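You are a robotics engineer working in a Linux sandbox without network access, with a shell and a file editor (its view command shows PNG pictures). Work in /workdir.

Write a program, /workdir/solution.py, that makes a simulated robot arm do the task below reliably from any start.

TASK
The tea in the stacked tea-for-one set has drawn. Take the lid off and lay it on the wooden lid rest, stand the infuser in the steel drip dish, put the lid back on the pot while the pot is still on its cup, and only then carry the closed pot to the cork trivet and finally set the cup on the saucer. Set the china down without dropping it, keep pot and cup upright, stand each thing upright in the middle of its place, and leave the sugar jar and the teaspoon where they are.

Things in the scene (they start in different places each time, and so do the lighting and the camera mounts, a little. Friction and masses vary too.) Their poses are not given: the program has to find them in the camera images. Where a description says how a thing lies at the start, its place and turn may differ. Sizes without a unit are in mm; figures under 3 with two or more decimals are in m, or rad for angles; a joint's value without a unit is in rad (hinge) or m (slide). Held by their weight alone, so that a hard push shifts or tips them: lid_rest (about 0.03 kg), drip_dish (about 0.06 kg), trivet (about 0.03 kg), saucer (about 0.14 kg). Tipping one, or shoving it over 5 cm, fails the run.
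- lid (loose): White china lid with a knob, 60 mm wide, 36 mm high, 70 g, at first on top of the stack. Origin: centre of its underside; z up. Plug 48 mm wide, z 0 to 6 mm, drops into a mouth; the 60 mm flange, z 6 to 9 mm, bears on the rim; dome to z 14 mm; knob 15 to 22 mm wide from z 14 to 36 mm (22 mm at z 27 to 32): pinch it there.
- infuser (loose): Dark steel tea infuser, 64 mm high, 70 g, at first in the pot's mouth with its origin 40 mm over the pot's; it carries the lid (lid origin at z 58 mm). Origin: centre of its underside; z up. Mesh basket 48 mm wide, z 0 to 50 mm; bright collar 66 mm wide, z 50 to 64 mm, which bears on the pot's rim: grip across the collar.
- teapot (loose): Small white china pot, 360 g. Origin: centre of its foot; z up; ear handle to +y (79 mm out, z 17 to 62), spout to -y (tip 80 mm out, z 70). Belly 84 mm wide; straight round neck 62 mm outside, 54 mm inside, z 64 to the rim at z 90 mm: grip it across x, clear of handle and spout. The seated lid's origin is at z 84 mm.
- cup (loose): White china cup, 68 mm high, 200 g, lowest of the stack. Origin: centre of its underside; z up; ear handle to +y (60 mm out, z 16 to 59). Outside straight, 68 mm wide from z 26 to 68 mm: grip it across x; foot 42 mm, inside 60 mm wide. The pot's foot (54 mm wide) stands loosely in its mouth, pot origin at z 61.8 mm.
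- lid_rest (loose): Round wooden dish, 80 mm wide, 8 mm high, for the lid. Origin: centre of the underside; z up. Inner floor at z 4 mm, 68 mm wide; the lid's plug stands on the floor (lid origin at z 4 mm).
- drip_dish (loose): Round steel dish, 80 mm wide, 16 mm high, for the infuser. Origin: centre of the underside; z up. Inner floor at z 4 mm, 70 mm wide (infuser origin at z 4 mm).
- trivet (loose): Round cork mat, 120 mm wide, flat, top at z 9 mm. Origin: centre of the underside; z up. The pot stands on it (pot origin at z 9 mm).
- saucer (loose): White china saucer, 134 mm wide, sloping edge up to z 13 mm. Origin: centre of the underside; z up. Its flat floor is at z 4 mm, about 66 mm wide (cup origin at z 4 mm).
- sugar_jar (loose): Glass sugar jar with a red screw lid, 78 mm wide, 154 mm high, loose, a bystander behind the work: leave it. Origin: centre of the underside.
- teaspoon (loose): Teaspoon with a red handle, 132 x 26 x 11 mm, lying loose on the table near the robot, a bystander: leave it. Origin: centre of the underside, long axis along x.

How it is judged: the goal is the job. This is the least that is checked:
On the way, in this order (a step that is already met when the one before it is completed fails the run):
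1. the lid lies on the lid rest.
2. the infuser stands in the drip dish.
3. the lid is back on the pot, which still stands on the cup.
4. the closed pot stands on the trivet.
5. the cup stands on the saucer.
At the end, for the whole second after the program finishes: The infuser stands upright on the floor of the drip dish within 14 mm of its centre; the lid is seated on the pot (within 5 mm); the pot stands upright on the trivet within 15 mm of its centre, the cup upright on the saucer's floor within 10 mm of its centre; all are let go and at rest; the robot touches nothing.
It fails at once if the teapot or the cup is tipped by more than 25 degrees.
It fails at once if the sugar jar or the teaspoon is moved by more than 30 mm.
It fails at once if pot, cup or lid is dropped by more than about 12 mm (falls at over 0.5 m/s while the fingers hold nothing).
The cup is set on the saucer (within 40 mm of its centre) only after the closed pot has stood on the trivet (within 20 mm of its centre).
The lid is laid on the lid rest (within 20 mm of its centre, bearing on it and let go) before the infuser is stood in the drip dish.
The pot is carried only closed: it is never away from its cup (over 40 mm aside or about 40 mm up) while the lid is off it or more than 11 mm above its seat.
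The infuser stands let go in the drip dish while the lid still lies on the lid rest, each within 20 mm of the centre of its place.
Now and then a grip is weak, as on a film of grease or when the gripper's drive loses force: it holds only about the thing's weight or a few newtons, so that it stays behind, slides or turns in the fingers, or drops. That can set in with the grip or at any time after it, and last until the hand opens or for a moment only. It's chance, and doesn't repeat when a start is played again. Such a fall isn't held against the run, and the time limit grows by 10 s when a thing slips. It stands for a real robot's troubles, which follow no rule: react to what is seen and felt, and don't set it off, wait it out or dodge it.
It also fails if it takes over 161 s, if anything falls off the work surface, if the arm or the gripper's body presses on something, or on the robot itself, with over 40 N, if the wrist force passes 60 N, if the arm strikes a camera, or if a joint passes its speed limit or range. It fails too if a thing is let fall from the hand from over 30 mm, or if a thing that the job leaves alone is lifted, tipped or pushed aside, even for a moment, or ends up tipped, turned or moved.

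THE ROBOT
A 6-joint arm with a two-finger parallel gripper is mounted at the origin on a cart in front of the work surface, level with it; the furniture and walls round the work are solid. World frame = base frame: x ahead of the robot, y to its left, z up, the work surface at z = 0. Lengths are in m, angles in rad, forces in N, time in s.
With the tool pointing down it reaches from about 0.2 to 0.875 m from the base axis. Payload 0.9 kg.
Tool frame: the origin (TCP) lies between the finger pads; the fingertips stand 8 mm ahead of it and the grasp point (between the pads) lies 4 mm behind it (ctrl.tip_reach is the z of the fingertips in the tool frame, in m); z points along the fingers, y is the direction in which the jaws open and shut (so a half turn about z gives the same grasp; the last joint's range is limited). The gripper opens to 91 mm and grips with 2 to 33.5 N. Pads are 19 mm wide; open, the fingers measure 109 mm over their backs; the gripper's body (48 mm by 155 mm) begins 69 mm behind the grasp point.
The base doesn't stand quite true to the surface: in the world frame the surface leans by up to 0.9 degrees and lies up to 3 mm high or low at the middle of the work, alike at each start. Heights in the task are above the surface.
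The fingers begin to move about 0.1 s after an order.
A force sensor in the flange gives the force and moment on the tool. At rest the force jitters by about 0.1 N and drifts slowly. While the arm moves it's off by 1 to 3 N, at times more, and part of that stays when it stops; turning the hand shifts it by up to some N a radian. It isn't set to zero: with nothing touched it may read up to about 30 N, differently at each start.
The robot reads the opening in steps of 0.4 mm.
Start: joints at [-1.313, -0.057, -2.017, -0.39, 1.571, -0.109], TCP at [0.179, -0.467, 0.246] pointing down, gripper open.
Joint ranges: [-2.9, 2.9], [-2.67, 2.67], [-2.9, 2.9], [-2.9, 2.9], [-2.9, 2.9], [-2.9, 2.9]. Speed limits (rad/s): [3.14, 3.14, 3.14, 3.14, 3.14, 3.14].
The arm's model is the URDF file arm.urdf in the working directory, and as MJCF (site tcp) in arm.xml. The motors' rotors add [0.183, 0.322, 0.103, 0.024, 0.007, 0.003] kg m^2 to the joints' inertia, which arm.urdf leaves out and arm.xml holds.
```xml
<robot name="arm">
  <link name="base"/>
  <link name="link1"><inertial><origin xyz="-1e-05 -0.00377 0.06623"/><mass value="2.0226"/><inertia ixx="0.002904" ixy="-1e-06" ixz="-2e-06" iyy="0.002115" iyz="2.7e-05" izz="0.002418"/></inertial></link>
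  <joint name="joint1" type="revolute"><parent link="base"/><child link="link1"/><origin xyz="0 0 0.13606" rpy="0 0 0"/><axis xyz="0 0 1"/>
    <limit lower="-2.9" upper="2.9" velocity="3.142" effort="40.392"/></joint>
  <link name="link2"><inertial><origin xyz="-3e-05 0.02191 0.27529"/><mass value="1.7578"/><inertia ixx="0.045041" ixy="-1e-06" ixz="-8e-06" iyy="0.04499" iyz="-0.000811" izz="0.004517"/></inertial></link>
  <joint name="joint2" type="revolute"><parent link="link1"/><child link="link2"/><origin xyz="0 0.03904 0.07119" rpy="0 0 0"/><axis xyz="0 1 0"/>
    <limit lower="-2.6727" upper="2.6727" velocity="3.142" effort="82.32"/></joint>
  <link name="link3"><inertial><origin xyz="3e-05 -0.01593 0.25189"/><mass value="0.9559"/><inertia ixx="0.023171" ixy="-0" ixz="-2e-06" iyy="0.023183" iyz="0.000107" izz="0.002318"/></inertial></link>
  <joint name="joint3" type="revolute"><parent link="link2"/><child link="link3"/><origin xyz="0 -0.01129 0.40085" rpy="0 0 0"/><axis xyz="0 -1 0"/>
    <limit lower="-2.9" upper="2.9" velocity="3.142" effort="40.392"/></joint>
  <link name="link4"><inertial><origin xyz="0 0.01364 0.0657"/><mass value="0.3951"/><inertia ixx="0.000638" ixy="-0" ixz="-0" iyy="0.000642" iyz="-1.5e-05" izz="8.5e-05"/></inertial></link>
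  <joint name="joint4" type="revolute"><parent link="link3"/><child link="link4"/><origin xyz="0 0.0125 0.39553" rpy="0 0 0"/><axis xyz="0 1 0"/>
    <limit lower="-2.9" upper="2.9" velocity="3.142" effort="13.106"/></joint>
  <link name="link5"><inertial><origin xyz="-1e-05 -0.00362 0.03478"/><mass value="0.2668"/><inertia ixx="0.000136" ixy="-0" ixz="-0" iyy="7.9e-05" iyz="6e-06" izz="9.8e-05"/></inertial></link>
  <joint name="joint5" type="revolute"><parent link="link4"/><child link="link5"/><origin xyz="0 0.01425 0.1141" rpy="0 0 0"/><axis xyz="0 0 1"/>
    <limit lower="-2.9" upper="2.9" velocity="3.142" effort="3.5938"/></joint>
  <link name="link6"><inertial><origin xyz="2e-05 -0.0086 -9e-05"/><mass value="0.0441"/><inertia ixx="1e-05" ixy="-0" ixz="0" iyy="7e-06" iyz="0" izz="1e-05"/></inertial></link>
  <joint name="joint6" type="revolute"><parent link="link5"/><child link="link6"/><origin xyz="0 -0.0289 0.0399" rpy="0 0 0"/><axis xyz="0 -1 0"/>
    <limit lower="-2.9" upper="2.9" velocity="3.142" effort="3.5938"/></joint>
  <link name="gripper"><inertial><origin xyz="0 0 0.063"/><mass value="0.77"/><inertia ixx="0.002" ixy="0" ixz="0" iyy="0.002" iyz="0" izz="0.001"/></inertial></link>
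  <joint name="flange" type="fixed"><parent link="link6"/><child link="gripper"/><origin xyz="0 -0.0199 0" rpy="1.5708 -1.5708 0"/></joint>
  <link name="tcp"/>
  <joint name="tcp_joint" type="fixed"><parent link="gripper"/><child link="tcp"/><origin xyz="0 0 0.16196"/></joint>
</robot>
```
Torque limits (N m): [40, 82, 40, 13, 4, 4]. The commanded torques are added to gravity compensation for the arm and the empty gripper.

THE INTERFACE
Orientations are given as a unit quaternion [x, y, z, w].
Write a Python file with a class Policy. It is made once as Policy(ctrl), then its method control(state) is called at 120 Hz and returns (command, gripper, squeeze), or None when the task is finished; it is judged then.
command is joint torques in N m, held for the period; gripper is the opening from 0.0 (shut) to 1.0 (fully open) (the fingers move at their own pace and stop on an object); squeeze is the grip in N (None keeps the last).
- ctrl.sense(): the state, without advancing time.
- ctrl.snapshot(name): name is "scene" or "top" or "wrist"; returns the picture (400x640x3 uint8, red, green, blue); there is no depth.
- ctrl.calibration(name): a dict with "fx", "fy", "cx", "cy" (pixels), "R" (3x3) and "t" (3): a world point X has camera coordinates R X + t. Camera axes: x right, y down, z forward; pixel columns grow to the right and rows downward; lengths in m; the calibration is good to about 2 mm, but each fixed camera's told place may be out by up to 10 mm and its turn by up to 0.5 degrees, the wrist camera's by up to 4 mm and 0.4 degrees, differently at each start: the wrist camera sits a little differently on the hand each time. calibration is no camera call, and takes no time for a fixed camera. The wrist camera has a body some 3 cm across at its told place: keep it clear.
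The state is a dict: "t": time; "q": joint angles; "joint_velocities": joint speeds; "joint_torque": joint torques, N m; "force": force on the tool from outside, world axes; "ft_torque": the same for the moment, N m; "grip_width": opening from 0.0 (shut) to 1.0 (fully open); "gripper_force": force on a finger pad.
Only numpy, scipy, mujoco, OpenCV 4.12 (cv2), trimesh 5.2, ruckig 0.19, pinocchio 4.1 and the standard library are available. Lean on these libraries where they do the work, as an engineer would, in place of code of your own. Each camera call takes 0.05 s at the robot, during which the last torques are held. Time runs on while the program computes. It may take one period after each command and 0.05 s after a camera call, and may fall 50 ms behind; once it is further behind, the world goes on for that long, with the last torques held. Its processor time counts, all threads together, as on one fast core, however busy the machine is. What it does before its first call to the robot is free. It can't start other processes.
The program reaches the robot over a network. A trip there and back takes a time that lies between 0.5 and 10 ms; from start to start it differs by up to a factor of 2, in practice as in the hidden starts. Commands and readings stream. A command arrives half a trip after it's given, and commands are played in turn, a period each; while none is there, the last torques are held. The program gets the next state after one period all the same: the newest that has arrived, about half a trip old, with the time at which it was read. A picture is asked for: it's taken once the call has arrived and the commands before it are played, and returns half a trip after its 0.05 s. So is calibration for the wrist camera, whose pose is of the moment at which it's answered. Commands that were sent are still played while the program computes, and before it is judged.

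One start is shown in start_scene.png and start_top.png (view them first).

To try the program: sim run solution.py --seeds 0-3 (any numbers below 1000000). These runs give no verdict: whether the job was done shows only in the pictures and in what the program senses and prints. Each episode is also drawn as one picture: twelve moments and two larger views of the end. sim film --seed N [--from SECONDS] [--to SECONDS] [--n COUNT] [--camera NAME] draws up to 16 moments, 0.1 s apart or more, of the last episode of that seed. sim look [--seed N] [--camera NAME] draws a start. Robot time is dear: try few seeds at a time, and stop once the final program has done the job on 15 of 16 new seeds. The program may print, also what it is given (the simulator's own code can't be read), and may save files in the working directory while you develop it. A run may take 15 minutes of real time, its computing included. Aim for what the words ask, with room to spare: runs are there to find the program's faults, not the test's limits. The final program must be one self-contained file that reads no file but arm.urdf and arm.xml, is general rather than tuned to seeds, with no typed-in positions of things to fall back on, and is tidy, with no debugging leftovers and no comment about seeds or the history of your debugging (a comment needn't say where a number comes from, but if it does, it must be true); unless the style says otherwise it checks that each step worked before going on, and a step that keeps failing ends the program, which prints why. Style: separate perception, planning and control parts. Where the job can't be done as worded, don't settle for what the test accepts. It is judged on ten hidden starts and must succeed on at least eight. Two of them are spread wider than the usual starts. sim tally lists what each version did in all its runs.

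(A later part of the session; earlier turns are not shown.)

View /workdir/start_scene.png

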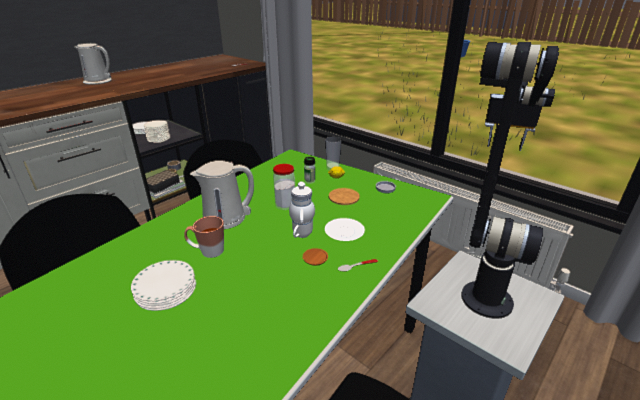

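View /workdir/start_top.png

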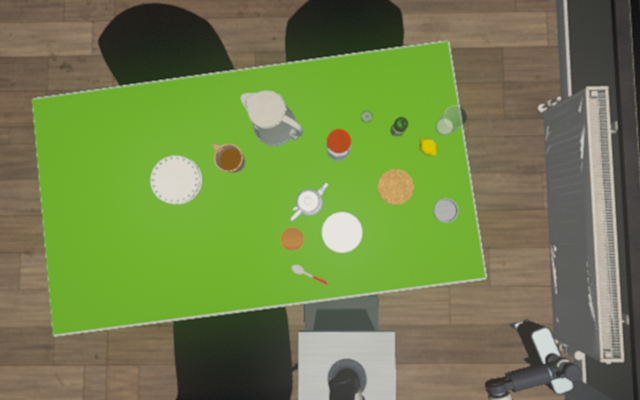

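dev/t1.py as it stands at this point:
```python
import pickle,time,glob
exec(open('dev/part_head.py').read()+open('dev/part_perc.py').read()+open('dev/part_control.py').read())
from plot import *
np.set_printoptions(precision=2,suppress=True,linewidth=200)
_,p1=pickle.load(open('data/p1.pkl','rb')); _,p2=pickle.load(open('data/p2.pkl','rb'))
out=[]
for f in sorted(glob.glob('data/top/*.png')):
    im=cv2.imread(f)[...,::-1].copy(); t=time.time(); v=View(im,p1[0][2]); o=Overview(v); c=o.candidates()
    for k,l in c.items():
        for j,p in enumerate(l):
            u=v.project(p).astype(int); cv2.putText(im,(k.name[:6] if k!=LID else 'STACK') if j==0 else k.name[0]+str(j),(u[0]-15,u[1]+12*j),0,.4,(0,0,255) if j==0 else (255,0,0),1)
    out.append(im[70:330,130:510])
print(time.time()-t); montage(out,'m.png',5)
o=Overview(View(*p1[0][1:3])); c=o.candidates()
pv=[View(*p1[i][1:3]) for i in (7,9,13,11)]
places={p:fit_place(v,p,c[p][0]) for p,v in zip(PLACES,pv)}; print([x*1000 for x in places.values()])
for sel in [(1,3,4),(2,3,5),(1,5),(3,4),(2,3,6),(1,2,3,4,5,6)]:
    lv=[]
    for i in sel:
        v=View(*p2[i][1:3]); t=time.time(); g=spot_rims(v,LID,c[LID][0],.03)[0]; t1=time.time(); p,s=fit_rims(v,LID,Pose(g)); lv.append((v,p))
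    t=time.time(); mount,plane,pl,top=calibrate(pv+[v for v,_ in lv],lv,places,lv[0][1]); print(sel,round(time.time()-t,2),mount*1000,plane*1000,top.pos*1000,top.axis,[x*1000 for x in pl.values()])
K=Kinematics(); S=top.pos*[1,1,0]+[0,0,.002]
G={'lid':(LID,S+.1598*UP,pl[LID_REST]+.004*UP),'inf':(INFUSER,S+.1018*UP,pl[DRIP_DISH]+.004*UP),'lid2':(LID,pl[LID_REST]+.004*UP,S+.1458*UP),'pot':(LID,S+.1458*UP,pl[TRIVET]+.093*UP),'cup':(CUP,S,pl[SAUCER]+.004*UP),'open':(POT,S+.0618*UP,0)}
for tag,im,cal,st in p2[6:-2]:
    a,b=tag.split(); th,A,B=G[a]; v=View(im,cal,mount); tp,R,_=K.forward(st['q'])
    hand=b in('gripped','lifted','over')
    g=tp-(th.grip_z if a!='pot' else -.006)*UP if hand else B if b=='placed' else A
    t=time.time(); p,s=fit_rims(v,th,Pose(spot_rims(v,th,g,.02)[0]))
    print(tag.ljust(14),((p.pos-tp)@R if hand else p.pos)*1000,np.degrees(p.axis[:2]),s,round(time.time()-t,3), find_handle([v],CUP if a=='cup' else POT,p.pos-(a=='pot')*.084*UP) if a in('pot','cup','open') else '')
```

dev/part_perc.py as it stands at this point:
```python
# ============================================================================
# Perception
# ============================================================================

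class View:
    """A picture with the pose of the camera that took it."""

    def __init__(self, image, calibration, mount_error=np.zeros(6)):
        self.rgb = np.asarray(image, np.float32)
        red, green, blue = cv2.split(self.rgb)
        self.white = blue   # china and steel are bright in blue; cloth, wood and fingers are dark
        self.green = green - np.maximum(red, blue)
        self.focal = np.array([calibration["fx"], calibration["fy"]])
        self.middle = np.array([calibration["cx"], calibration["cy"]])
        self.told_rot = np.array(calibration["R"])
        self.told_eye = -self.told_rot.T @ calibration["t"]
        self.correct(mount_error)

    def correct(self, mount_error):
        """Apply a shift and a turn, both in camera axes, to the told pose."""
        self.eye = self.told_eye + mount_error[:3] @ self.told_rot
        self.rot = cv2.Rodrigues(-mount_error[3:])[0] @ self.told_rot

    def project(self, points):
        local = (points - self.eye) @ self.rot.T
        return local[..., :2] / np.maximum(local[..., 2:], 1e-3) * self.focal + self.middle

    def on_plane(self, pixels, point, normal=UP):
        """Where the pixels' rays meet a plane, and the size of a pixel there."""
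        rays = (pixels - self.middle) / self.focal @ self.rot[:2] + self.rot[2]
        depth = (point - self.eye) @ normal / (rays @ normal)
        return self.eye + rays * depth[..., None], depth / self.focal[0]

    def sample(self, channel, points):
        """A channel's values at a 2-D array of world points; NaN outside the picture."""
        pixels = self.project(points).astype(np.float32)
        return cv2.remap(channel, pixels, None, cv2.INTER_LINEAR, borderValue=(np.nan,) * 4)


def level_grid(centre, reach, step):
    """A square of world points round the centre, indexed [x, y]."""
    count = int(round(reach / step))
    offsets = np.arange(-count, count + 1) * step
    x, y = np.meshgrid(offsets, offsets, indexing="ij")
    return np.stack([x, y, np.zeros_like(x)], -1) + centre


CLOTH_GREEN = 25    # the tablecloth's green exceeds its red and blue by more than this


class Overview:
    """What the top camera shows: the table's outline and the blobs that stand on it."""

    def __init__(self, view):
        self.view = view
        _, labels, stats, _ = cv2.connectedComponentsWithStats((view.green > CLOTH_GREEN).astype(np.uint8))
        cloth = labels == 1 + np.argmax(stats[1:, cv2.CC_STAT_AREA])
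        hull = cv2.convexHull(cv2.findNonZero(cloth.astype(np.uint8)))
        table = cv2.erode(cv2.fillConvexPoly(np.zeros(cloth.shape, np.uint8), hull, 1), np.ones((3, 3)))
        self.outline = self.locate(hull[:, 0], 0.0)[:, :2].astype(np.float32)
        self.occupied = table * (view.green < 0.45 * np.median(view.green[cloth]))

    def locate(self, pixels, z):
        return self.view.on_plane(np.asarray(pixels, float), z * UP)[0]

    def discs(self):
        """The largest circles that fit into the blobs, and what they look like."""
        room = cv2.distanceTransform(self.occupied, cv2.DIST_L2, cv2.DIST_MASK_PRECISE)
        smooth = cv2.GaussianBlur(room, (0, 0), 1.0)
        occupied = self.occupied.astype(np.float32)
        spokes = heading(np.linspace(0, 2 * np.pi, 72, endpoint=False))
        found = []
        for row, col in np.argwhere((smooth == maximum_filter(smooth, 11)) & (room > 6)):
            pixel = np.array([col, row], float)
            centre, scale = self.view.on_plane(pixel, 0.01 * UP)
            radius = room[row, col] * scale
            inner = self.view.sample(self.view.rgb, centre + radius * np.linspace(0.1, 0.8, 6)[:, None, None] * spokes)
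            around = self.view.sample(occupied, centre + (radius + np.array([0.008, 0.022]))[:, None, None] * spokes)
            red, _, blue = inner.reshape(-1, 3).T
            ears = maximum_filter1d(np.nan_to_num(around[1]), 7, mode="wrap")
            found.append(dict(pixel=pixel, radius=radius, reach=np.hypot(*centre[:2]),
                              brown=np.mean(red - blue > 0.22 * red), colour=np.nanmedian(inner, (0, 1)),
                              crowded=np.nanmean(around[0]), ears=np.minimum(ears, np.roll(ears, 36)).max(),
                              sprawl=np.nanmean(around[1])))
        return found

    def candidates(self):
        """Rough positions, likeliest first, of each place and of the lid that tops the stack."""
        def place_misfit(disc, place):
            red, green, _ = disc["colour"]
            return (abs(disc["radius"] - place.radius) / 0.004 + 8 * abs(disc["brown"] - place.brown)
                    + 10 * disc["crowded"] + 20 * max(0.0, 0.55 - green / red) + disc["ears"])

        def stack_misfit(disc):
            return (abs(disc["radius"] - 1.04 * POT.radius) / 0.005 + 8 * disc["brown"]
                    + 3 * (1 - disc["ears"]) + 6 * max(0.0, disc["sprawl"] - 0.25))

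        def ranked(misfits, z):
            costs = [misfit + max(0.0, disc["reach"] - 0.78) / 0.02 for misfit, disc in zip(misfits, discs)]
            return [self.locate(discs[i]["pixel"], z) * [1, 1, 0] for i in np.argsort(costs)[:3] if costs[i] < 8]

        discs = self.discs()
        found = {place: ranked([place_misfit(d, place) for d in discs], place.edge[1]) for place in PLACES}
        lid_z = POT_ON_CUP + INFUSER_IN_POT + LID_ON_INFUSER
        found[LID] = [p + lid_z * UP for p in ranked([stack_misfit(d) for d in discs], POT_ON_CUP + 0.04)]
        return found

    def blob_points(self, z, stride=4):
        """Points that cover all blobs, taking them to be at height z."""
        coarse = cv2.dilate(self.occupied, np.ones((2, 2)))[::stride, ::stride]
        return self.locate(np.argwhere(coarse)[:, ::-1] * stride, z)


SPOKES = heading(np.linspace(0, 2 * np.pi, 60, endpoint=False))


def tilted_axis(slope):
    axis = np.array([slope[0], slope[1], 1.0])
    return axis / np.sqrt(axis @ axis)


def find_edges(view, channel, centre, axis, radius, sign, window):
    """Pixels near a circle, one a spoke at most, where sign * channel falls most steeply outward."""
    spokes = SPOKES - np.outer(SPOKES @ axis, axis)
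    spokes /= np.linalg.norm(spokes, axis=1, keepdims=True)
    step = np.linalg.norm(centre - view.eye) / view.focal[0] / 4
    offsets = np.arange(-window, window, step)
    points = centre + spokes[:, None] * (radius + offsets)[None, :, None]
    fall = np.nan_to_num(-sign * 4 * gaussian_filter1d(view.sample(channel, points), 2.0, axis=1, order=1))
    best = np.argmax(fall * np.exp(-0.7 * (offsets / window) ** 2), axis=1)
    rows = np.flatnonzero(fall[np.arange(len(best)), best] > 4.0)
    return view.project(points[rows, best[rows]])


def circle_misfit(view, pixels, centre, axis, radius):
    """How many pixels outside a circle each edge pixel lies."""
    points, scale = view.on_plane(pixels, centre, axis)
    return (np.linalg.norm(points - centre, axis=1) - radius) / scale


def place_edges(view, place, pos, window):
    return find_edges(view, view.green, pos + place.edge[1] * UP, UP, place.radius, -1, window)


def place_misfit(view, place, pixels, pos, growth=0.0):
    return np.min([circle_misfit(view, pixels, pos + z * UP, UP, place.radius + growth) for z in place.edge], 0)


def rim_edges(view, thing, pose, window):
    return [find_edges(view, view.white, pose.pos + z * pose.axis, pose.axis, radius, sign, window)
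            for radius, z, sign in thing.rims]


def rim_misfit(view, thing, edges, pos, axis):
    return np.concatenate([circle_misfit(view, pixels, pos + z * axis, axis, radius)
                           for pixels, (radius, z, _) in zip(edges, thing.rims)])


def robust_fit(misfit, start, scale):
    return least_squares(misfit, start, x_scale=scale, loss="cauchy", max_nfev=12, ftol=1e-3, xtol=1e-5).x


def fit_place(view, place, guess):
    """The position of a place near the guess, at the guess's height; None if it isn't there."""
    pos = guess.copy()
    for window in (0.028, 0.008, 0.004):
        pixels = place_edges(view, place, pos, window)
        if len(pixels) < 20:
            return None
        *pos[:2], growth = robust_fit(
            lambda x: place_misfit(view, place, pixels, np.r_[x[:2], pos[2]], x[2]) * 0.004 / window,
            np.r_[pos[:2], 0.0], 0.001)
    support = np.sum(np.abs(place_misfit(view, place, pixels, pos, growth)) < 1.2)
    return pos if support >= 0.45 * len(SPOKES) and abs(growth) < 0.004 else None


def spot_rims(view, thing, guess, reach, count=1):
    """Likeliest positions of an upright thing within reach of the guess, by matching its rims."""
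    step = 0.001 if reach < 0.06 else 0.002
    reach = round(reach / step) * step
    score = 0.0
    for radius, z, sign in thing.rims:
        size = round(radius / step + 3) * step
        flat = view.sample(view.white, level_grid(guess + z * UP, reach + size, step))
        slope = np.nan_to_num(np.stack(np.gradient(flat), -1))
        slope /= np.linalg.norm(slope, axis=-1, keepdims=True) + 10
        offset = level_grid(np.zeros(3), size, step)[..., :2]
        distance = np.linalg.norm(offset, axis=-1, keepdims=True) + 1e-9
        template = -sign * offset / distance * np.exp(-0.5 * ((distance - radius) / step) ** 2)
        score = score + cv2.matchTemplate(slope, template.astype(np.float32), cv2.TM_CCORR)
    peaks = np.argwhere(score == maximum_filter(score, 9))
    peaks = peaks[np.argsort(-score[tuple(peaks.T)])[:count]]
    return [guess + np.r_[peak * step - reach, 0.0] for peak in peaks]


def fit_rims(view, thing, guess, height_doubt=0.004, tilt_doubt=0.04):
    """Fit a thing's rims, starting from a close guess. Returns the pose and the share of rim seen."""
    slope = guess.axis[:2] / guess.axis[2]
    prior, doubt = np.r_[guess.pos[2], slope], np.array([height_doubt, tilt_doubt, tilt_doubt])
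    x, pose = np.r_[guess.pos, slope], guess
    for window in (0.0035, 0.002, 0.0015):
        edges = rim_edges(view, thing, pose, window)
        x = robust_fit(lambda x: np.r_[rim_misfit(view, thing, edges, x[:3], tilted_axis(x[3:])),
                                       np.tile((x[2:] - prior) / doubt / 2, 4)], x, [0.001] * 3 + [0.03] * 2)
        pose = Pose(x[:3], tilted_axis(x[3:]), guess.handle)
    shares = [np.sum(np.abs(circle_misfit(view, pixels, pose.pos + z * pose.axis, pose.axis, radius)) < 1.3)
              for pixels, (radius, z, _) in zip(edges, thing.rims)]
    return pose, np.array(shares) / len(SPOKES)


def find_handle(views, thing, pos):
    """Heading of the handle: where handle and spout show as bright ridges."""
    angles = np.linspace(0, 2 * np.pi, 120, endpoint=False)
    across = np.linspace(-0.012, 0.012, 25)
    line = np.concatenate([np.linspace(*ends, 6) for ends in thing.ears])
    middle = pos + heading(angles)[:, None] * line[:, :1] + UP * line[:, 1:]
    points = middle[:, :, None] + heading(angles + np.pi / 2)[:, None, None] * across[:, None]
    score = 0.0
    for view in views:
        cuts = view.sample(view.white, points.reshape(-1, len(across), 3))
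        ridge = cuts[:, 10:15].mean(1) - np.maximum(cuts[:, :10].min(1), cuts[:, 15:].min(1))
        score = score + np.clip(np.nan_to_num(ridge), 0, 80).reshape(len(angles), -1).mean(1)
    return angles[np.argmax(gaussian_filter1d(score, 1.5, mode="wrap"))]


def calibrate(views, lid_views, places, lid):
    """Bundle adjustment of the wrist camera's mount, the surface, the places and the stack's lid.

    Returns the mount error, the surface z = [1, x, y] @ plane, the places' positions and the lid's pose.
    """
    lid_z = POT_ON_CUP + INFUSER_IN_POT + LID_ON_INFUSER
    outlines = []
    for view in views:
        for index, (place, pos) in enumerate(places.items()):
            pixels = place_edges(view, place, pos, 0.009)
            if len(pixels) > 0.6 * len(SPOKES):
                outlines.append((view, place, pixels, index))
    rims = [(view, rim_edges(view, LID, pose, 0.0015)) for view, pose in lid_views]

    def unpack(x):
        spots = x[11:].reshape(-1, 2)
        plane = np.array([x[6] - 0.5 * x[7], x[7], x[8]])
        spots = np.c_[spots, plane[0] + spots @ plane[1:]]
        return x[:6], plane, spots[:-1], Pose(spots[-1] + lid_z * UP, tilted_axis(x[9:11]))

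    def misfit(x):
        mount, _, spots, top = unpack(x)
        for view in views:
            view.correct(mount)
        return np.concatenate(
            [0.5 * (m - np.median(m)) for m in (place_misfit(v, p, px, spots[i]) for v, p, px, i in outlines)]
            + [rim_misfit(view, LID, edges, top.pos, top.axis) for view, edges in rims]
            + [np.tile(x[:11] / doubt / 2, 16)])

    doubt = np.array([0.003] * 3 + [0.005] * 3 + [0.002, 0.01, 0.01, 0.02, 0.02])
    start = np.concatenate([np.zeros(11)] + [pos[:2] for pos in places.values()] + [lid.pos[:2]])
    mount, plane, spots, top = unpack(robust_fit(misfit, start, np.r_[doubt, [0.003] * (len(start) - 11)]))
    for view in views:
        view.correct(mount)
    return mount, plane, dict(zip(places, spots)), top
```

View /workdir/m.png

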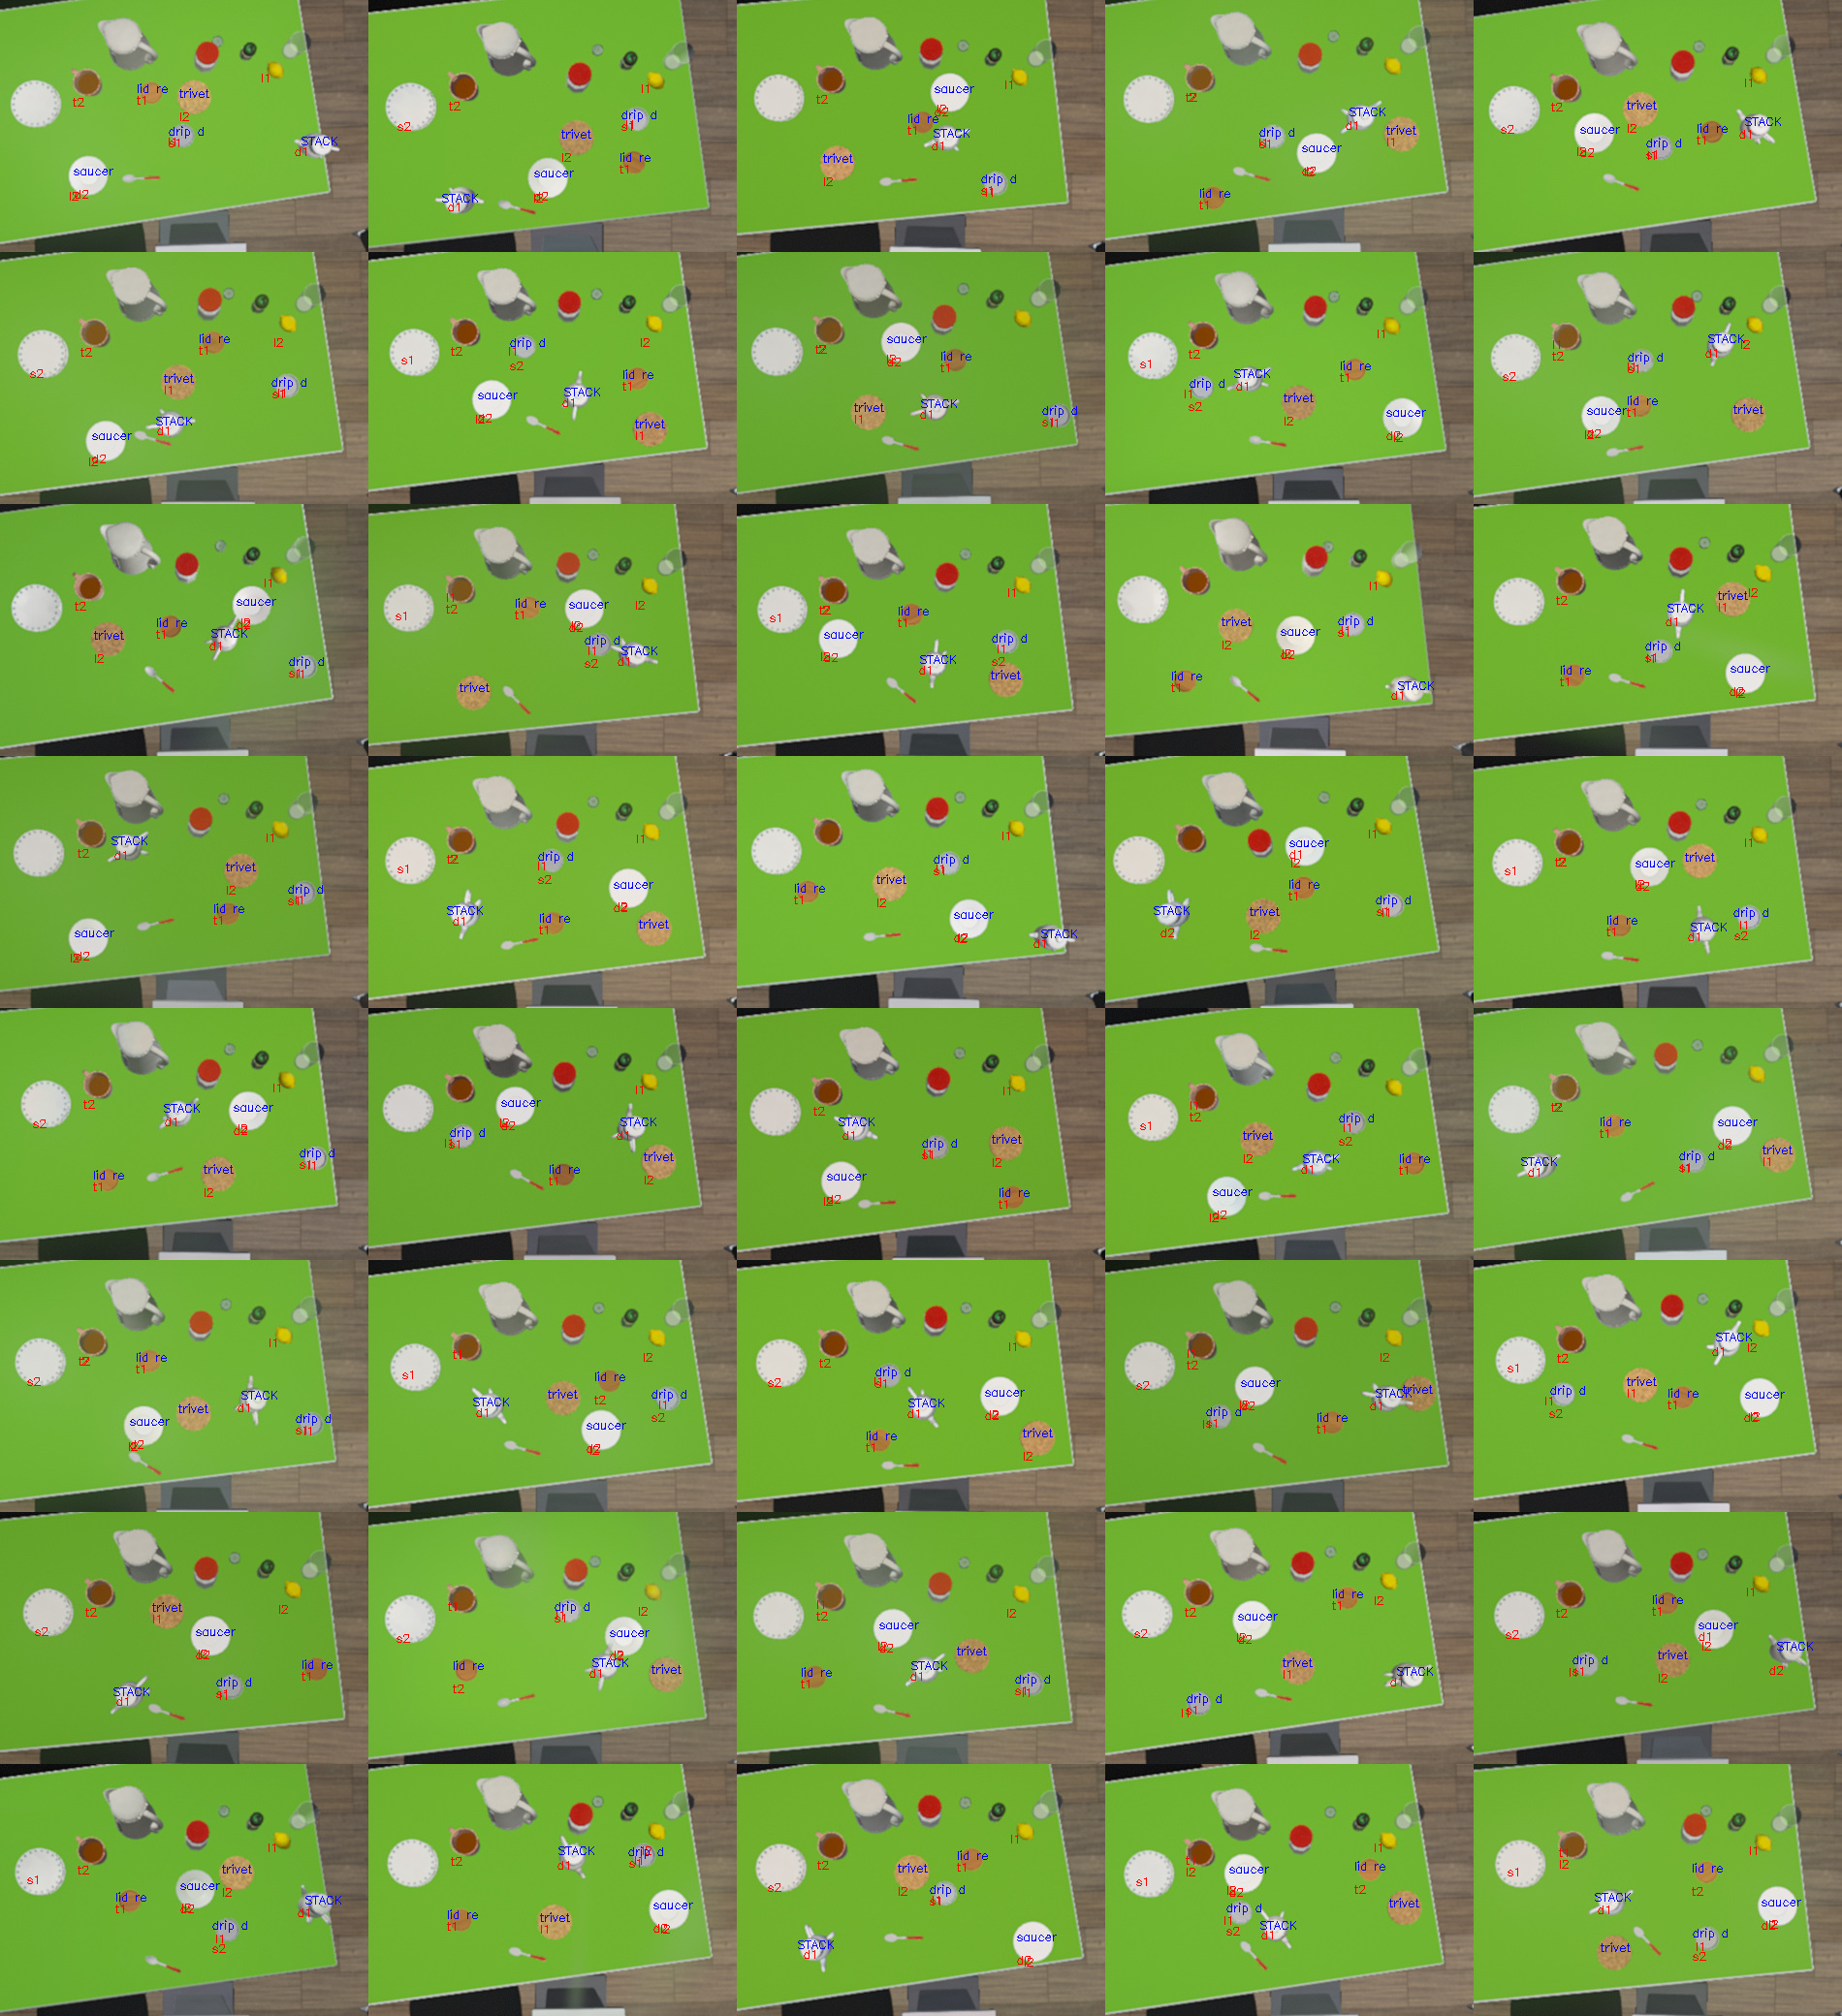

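```bash
cd /workdir; python - <<'E'
s=open('dev/part_perc.py').read()
a=s.index('def find_edges'); b=s.index('def circle_misfit')
s=s[:a]+'''def find_edges(view, channel, centre, axis, radius, sign, window):
    """Edge pixels near a circle: on each spoke, the first clear fall met when leaving the bright side."""
    spokes = SPOKES - np.outer(SPOKES @ axis, axis)
    spokes /= np.linalg.norm(spokes, axis=1, keepdims=True)
    quarter_pixel = np.linalg.norm(centre - view.eye) / view.focal[0] / 4
    offsets = sign * np.arange(-window - 4 * quarter_pixel, window + 4 * quarter_pixel, quarter_pixel)
    points = centre + spokes[:, None] * (radius + offsets)[None, :, None]
    fall = np.nan_to_num(-4 * gaussian_filter1d(view.sample(channel, points), 2.0, axis=1, order=1))
    clear = fall > np.maximum(4.0, 0.25 * fall.max(1, keepdims=True))
    peaks = clear & (fall == maximum_filter1d(fall, 7, axis=1))
    rows = np.flatnonzero(peaks.any(1))
    return view.project(points[rows, peaks[rows].argmax(1)])


'''+s[b:]
open('dev/part_perc.py','w').write(s)
s=open('dev/t1.py').read()
a=s.index("out=[]"); b=s.index("o=Overview(View(*p1")
s=s[:a]+s[b:]
s+='''
print('radii')
h=plane@np.r_[1,S[:2]]
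for tag,im,cal,st in p2[6:-2]:
    a,b=tag.split(); th,A,B=G[a]; v=View(im,cal,mount)
    if b in('gripped','lifted','over'): continue
    g=(B if b=='placed' else A).copy()
    if aside(g,S)<.01: g[2]+=h-.002
    p,s=fit_rims(v,th,Pose(spot_rims(v,th,g,.02)[0]))
    for px,(r,z,_) in zip(rim_edges(v,th,p,.0015),th.rims):
        x=least_squares(lambda x:circle_misfit(v,px,np.r_[x[:2],g[2]+z],UP,x[2]),np.r_[p.pos[:2],r],loss='cauchy',x_scale=.001).x; print(tag,x*1000,end=' | ')
    print()
'''
open('dev/t1.py','w').write(s)
E
python dev/t1.py
```

```text
[array([ 549.76, -272.79,    0.  ]), array([658.44, -48.05,   0.  ]), array([391.25, 208.07,   0.  ]), array([548.26, 180.89,   0.  ])]
(1, 3, 4) 0.33 [ 2.24 -0.66  0.91  5.82  1.78  1.91] [-8.71 15.28  0.6 ] [510.28 -50.12 158.86] [-0.  0.  1.] [array([ 550.14, -278.1 ,   -0.47]), array([661.33, -50.91,   1.37]), array([394.48, 206.19,  -2.55]), array([551.83, 179.03,  -0.17])]
(2, 3, 5) 0.34 [ 1.86 -0.26  0.45  7.21  3.33  2.19] [-7.85 14.16 -0.27] [510.17 -49.89 159.19] [ 0.   -0.01  1.  ] [array([ 549.7 , -278.52,    0.01]), array([661.48, -51.17,   1.53]), array([394.84, 205.83,  -2.32]), array([551.98, 178.84,  -0.08])]
(1, 5) 0.28 [2.15 0.18 0.96 6.39 2.04 1.34] [-10.05  20.99  -1.8 ] [510.7  -49.73 160.56] [-0.02 -0.01  1.  ] [array([ 550.05, -277.16,    1.99]), array([660.83, -51.07,   3.91]), array([394.05, 205.88,  -2.15]), array([551.32, 178.81,   1.2 ])]
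(3, 4) 0.25 [ 2.08 -0.69  0.81  4.96  2.18  0.77] [-7.59 14.88 -0.46] [510.06 -50.58 159.83] [0.   0.01 1.  ] [array([ 550.33, -277.32,    0.73]), array([661.26, -50.99,   2.28]), array([394.38, 205.92,  -1.81]), array([551.53, 178.97,   0.54])]
(2, 3, 6) 0.39 [2.48 0.48 0.19 9.08 2.77 2.98] [-8.95 17.39 -1.87] [510.57 -50.36 159.82] [ 0. -0.  1.] [array([ 550.  , -278.8 ,    1.13]), array([661.82, -51.24,   2.65]), array([395.04, 205.61,  -2.47]), array([552.24, 178.49,   0.32])]
(1, 2, 3, 4, 5, 6) 0.55 [ 2.06 -0.86 -0.13  4.96  2.35  1.99] [-10.63  19.54   4.51] [510.23 -49.93 158.92] [-0. -0.  1.] [array([ 549.58, -279.59,   -1.15]), array([661.34, -51.35,   2.06]), array([394.31, 206.36,  -1.99]), array([551.82, 179.1 ,   0.96])]
lid hover      [509.63 -50.04 156.53] [-0.54 -0.05] [1.   0.65] 0.029 
lid gripped    [-0.74  0.06 31.72] [-1.07 -0.32] [0.8  0.33] 0.031 
lid lifted     [-0.53  0.06 31.21] [-0.81 -0.18] [0.82 0.33] 0.032 
lid over       [-0.24  0.01 30.86] [-0.4   0.93] [0.8  0.35] 0.029 
lid placed     [ 550.95 -276.72    2.36] [-0.43 -0.24] [1.   0.73] 0.021 
inf hover      [509.77 -50.22  99.79] [-0.44 -0.2 ] [0.98 0.8 ] 0.025 
inf gripped    [-0.81 -0.07 62.68] [-0.68 -0.19] [0.98 0.05] 0.029 
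inf lifted     [-0.72 -0.06 62.65] [-0.75 -0.15] [1.   0.07] 0.031 
inf over       [-0.83 -0.19 62.78] [-0.68 -0.25] [1.   0.12] 0.028 
inf placed     [660.3 -50.9   3.1] [-0.25 -0.39] [0.98 0.77] 0.024 
open pot       [510.27 -48.76  60.62] [-0.16 -0.38] [1.  0.7] 0.028 0.7853981633974483
lid2 hover     [ 550.94 -276.8     2.39] [-0.41 -0.44] [1.   0.73] 0.026 
lid2 gripped   [-0.24 -0.22 31.14] [-0.81  0.28] [0.8  0.32] 0.029 
lid2 lifted    [-0.28 -0.22 31.25] [-0.72  0.23] [0.8  0.33] 0.026 
lid2 over      [-2.76  0.75 30.65] [ 8.68 -8.21] [0.58 0.15] 0.035 
lid2 placed    [510.4  -49.83 145.04] [ 0.92 -0.64] [0.85 0.73] 0.025 
pot hover      [510.69 -49.98 145.01] [ 0.37 -0.19] [0.77 0.68] 0.026 0.8377580409572781
pot gripped    [ 0.36  0.59 -3.54] [-0.54 -0.65] [0.85 0.6 ] 0.023 3.979350694547071
pot lifted     [ 0.36  0.58 -3.5 ] [-0.53 -0.77] [0.85 0.62] 0.024 3.979350694547071
pot over       [ 0.27  0.65 -3.48] [-0.63 -0.88] [0.83 0.6 ] 0.028 3.979350694547071
pot placed     [395.04 206.83  91.64] [ 0.23 -0.48] [0.85 0.67] 0.027 3.979350694547071
cup hover      [510.32 -49.44  -1.08] [-0.49 -0.13] [1.  0.9] 0.024 6.126105674500097
cup gripped    [-0.18 -0.04 52.45] [-0.72 -0.04] [0.68 0.55] 0.025 6.126105674500097
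cup lifted     [-0.18 -0.18 52.49] [-0.71 -0.17] [0.73 0.52] 0.024 6.126105674500097
cup over       [-0.31  0.13 52.91] [-1.29  0.14] [0.73 0.53] 0.026 2.251474735072685
cup placed     [549.83 178.47   4.16] [ 0.01 -0.04] [0.62 0.85] 0.026 6.178465552059926
radii
lid hover [510.32 -50.    29.53] | lid hover [510.72 -49.96  11.49] | 
lid placed [ 550.97 -276.89   29.82] | lid placed [ 550.93 -277.46   11.53] | 
inf hover [509.78 -50.29  32.45] | inf hover [509.79 -50.35  27.36] | 
inf placed [661.08 -51.18  32.2 ] | inf placed [661.14 -51.24  27.15] | 
open pot [510.03 -49.39  30.74] | open pot [510.18 -49.75  27.43] | 
lid2 hover [ 550.96 -276.98   29.85] | lid2 hover [ 550.93 -277.59   11.5 ] | 
lid2 placed [510.7  -49.7   29.81] | lid2 placed [510.98 -50.58  11.51] | 
pot hover [510.9  -50.21  29.78] | pot hover [511.18 -49.56  11.52] | 
pot placed [395.15 206.47  29.87] | pot placed [395.29 206.92  11.52] | 
cup hover [509.81 -49.59  33.66] | cup hover [510.01 -49.6   30.25] | 
cup placed [550.17 178.37  33.51] | cup placed [550.45 178.42  30.15] |
```

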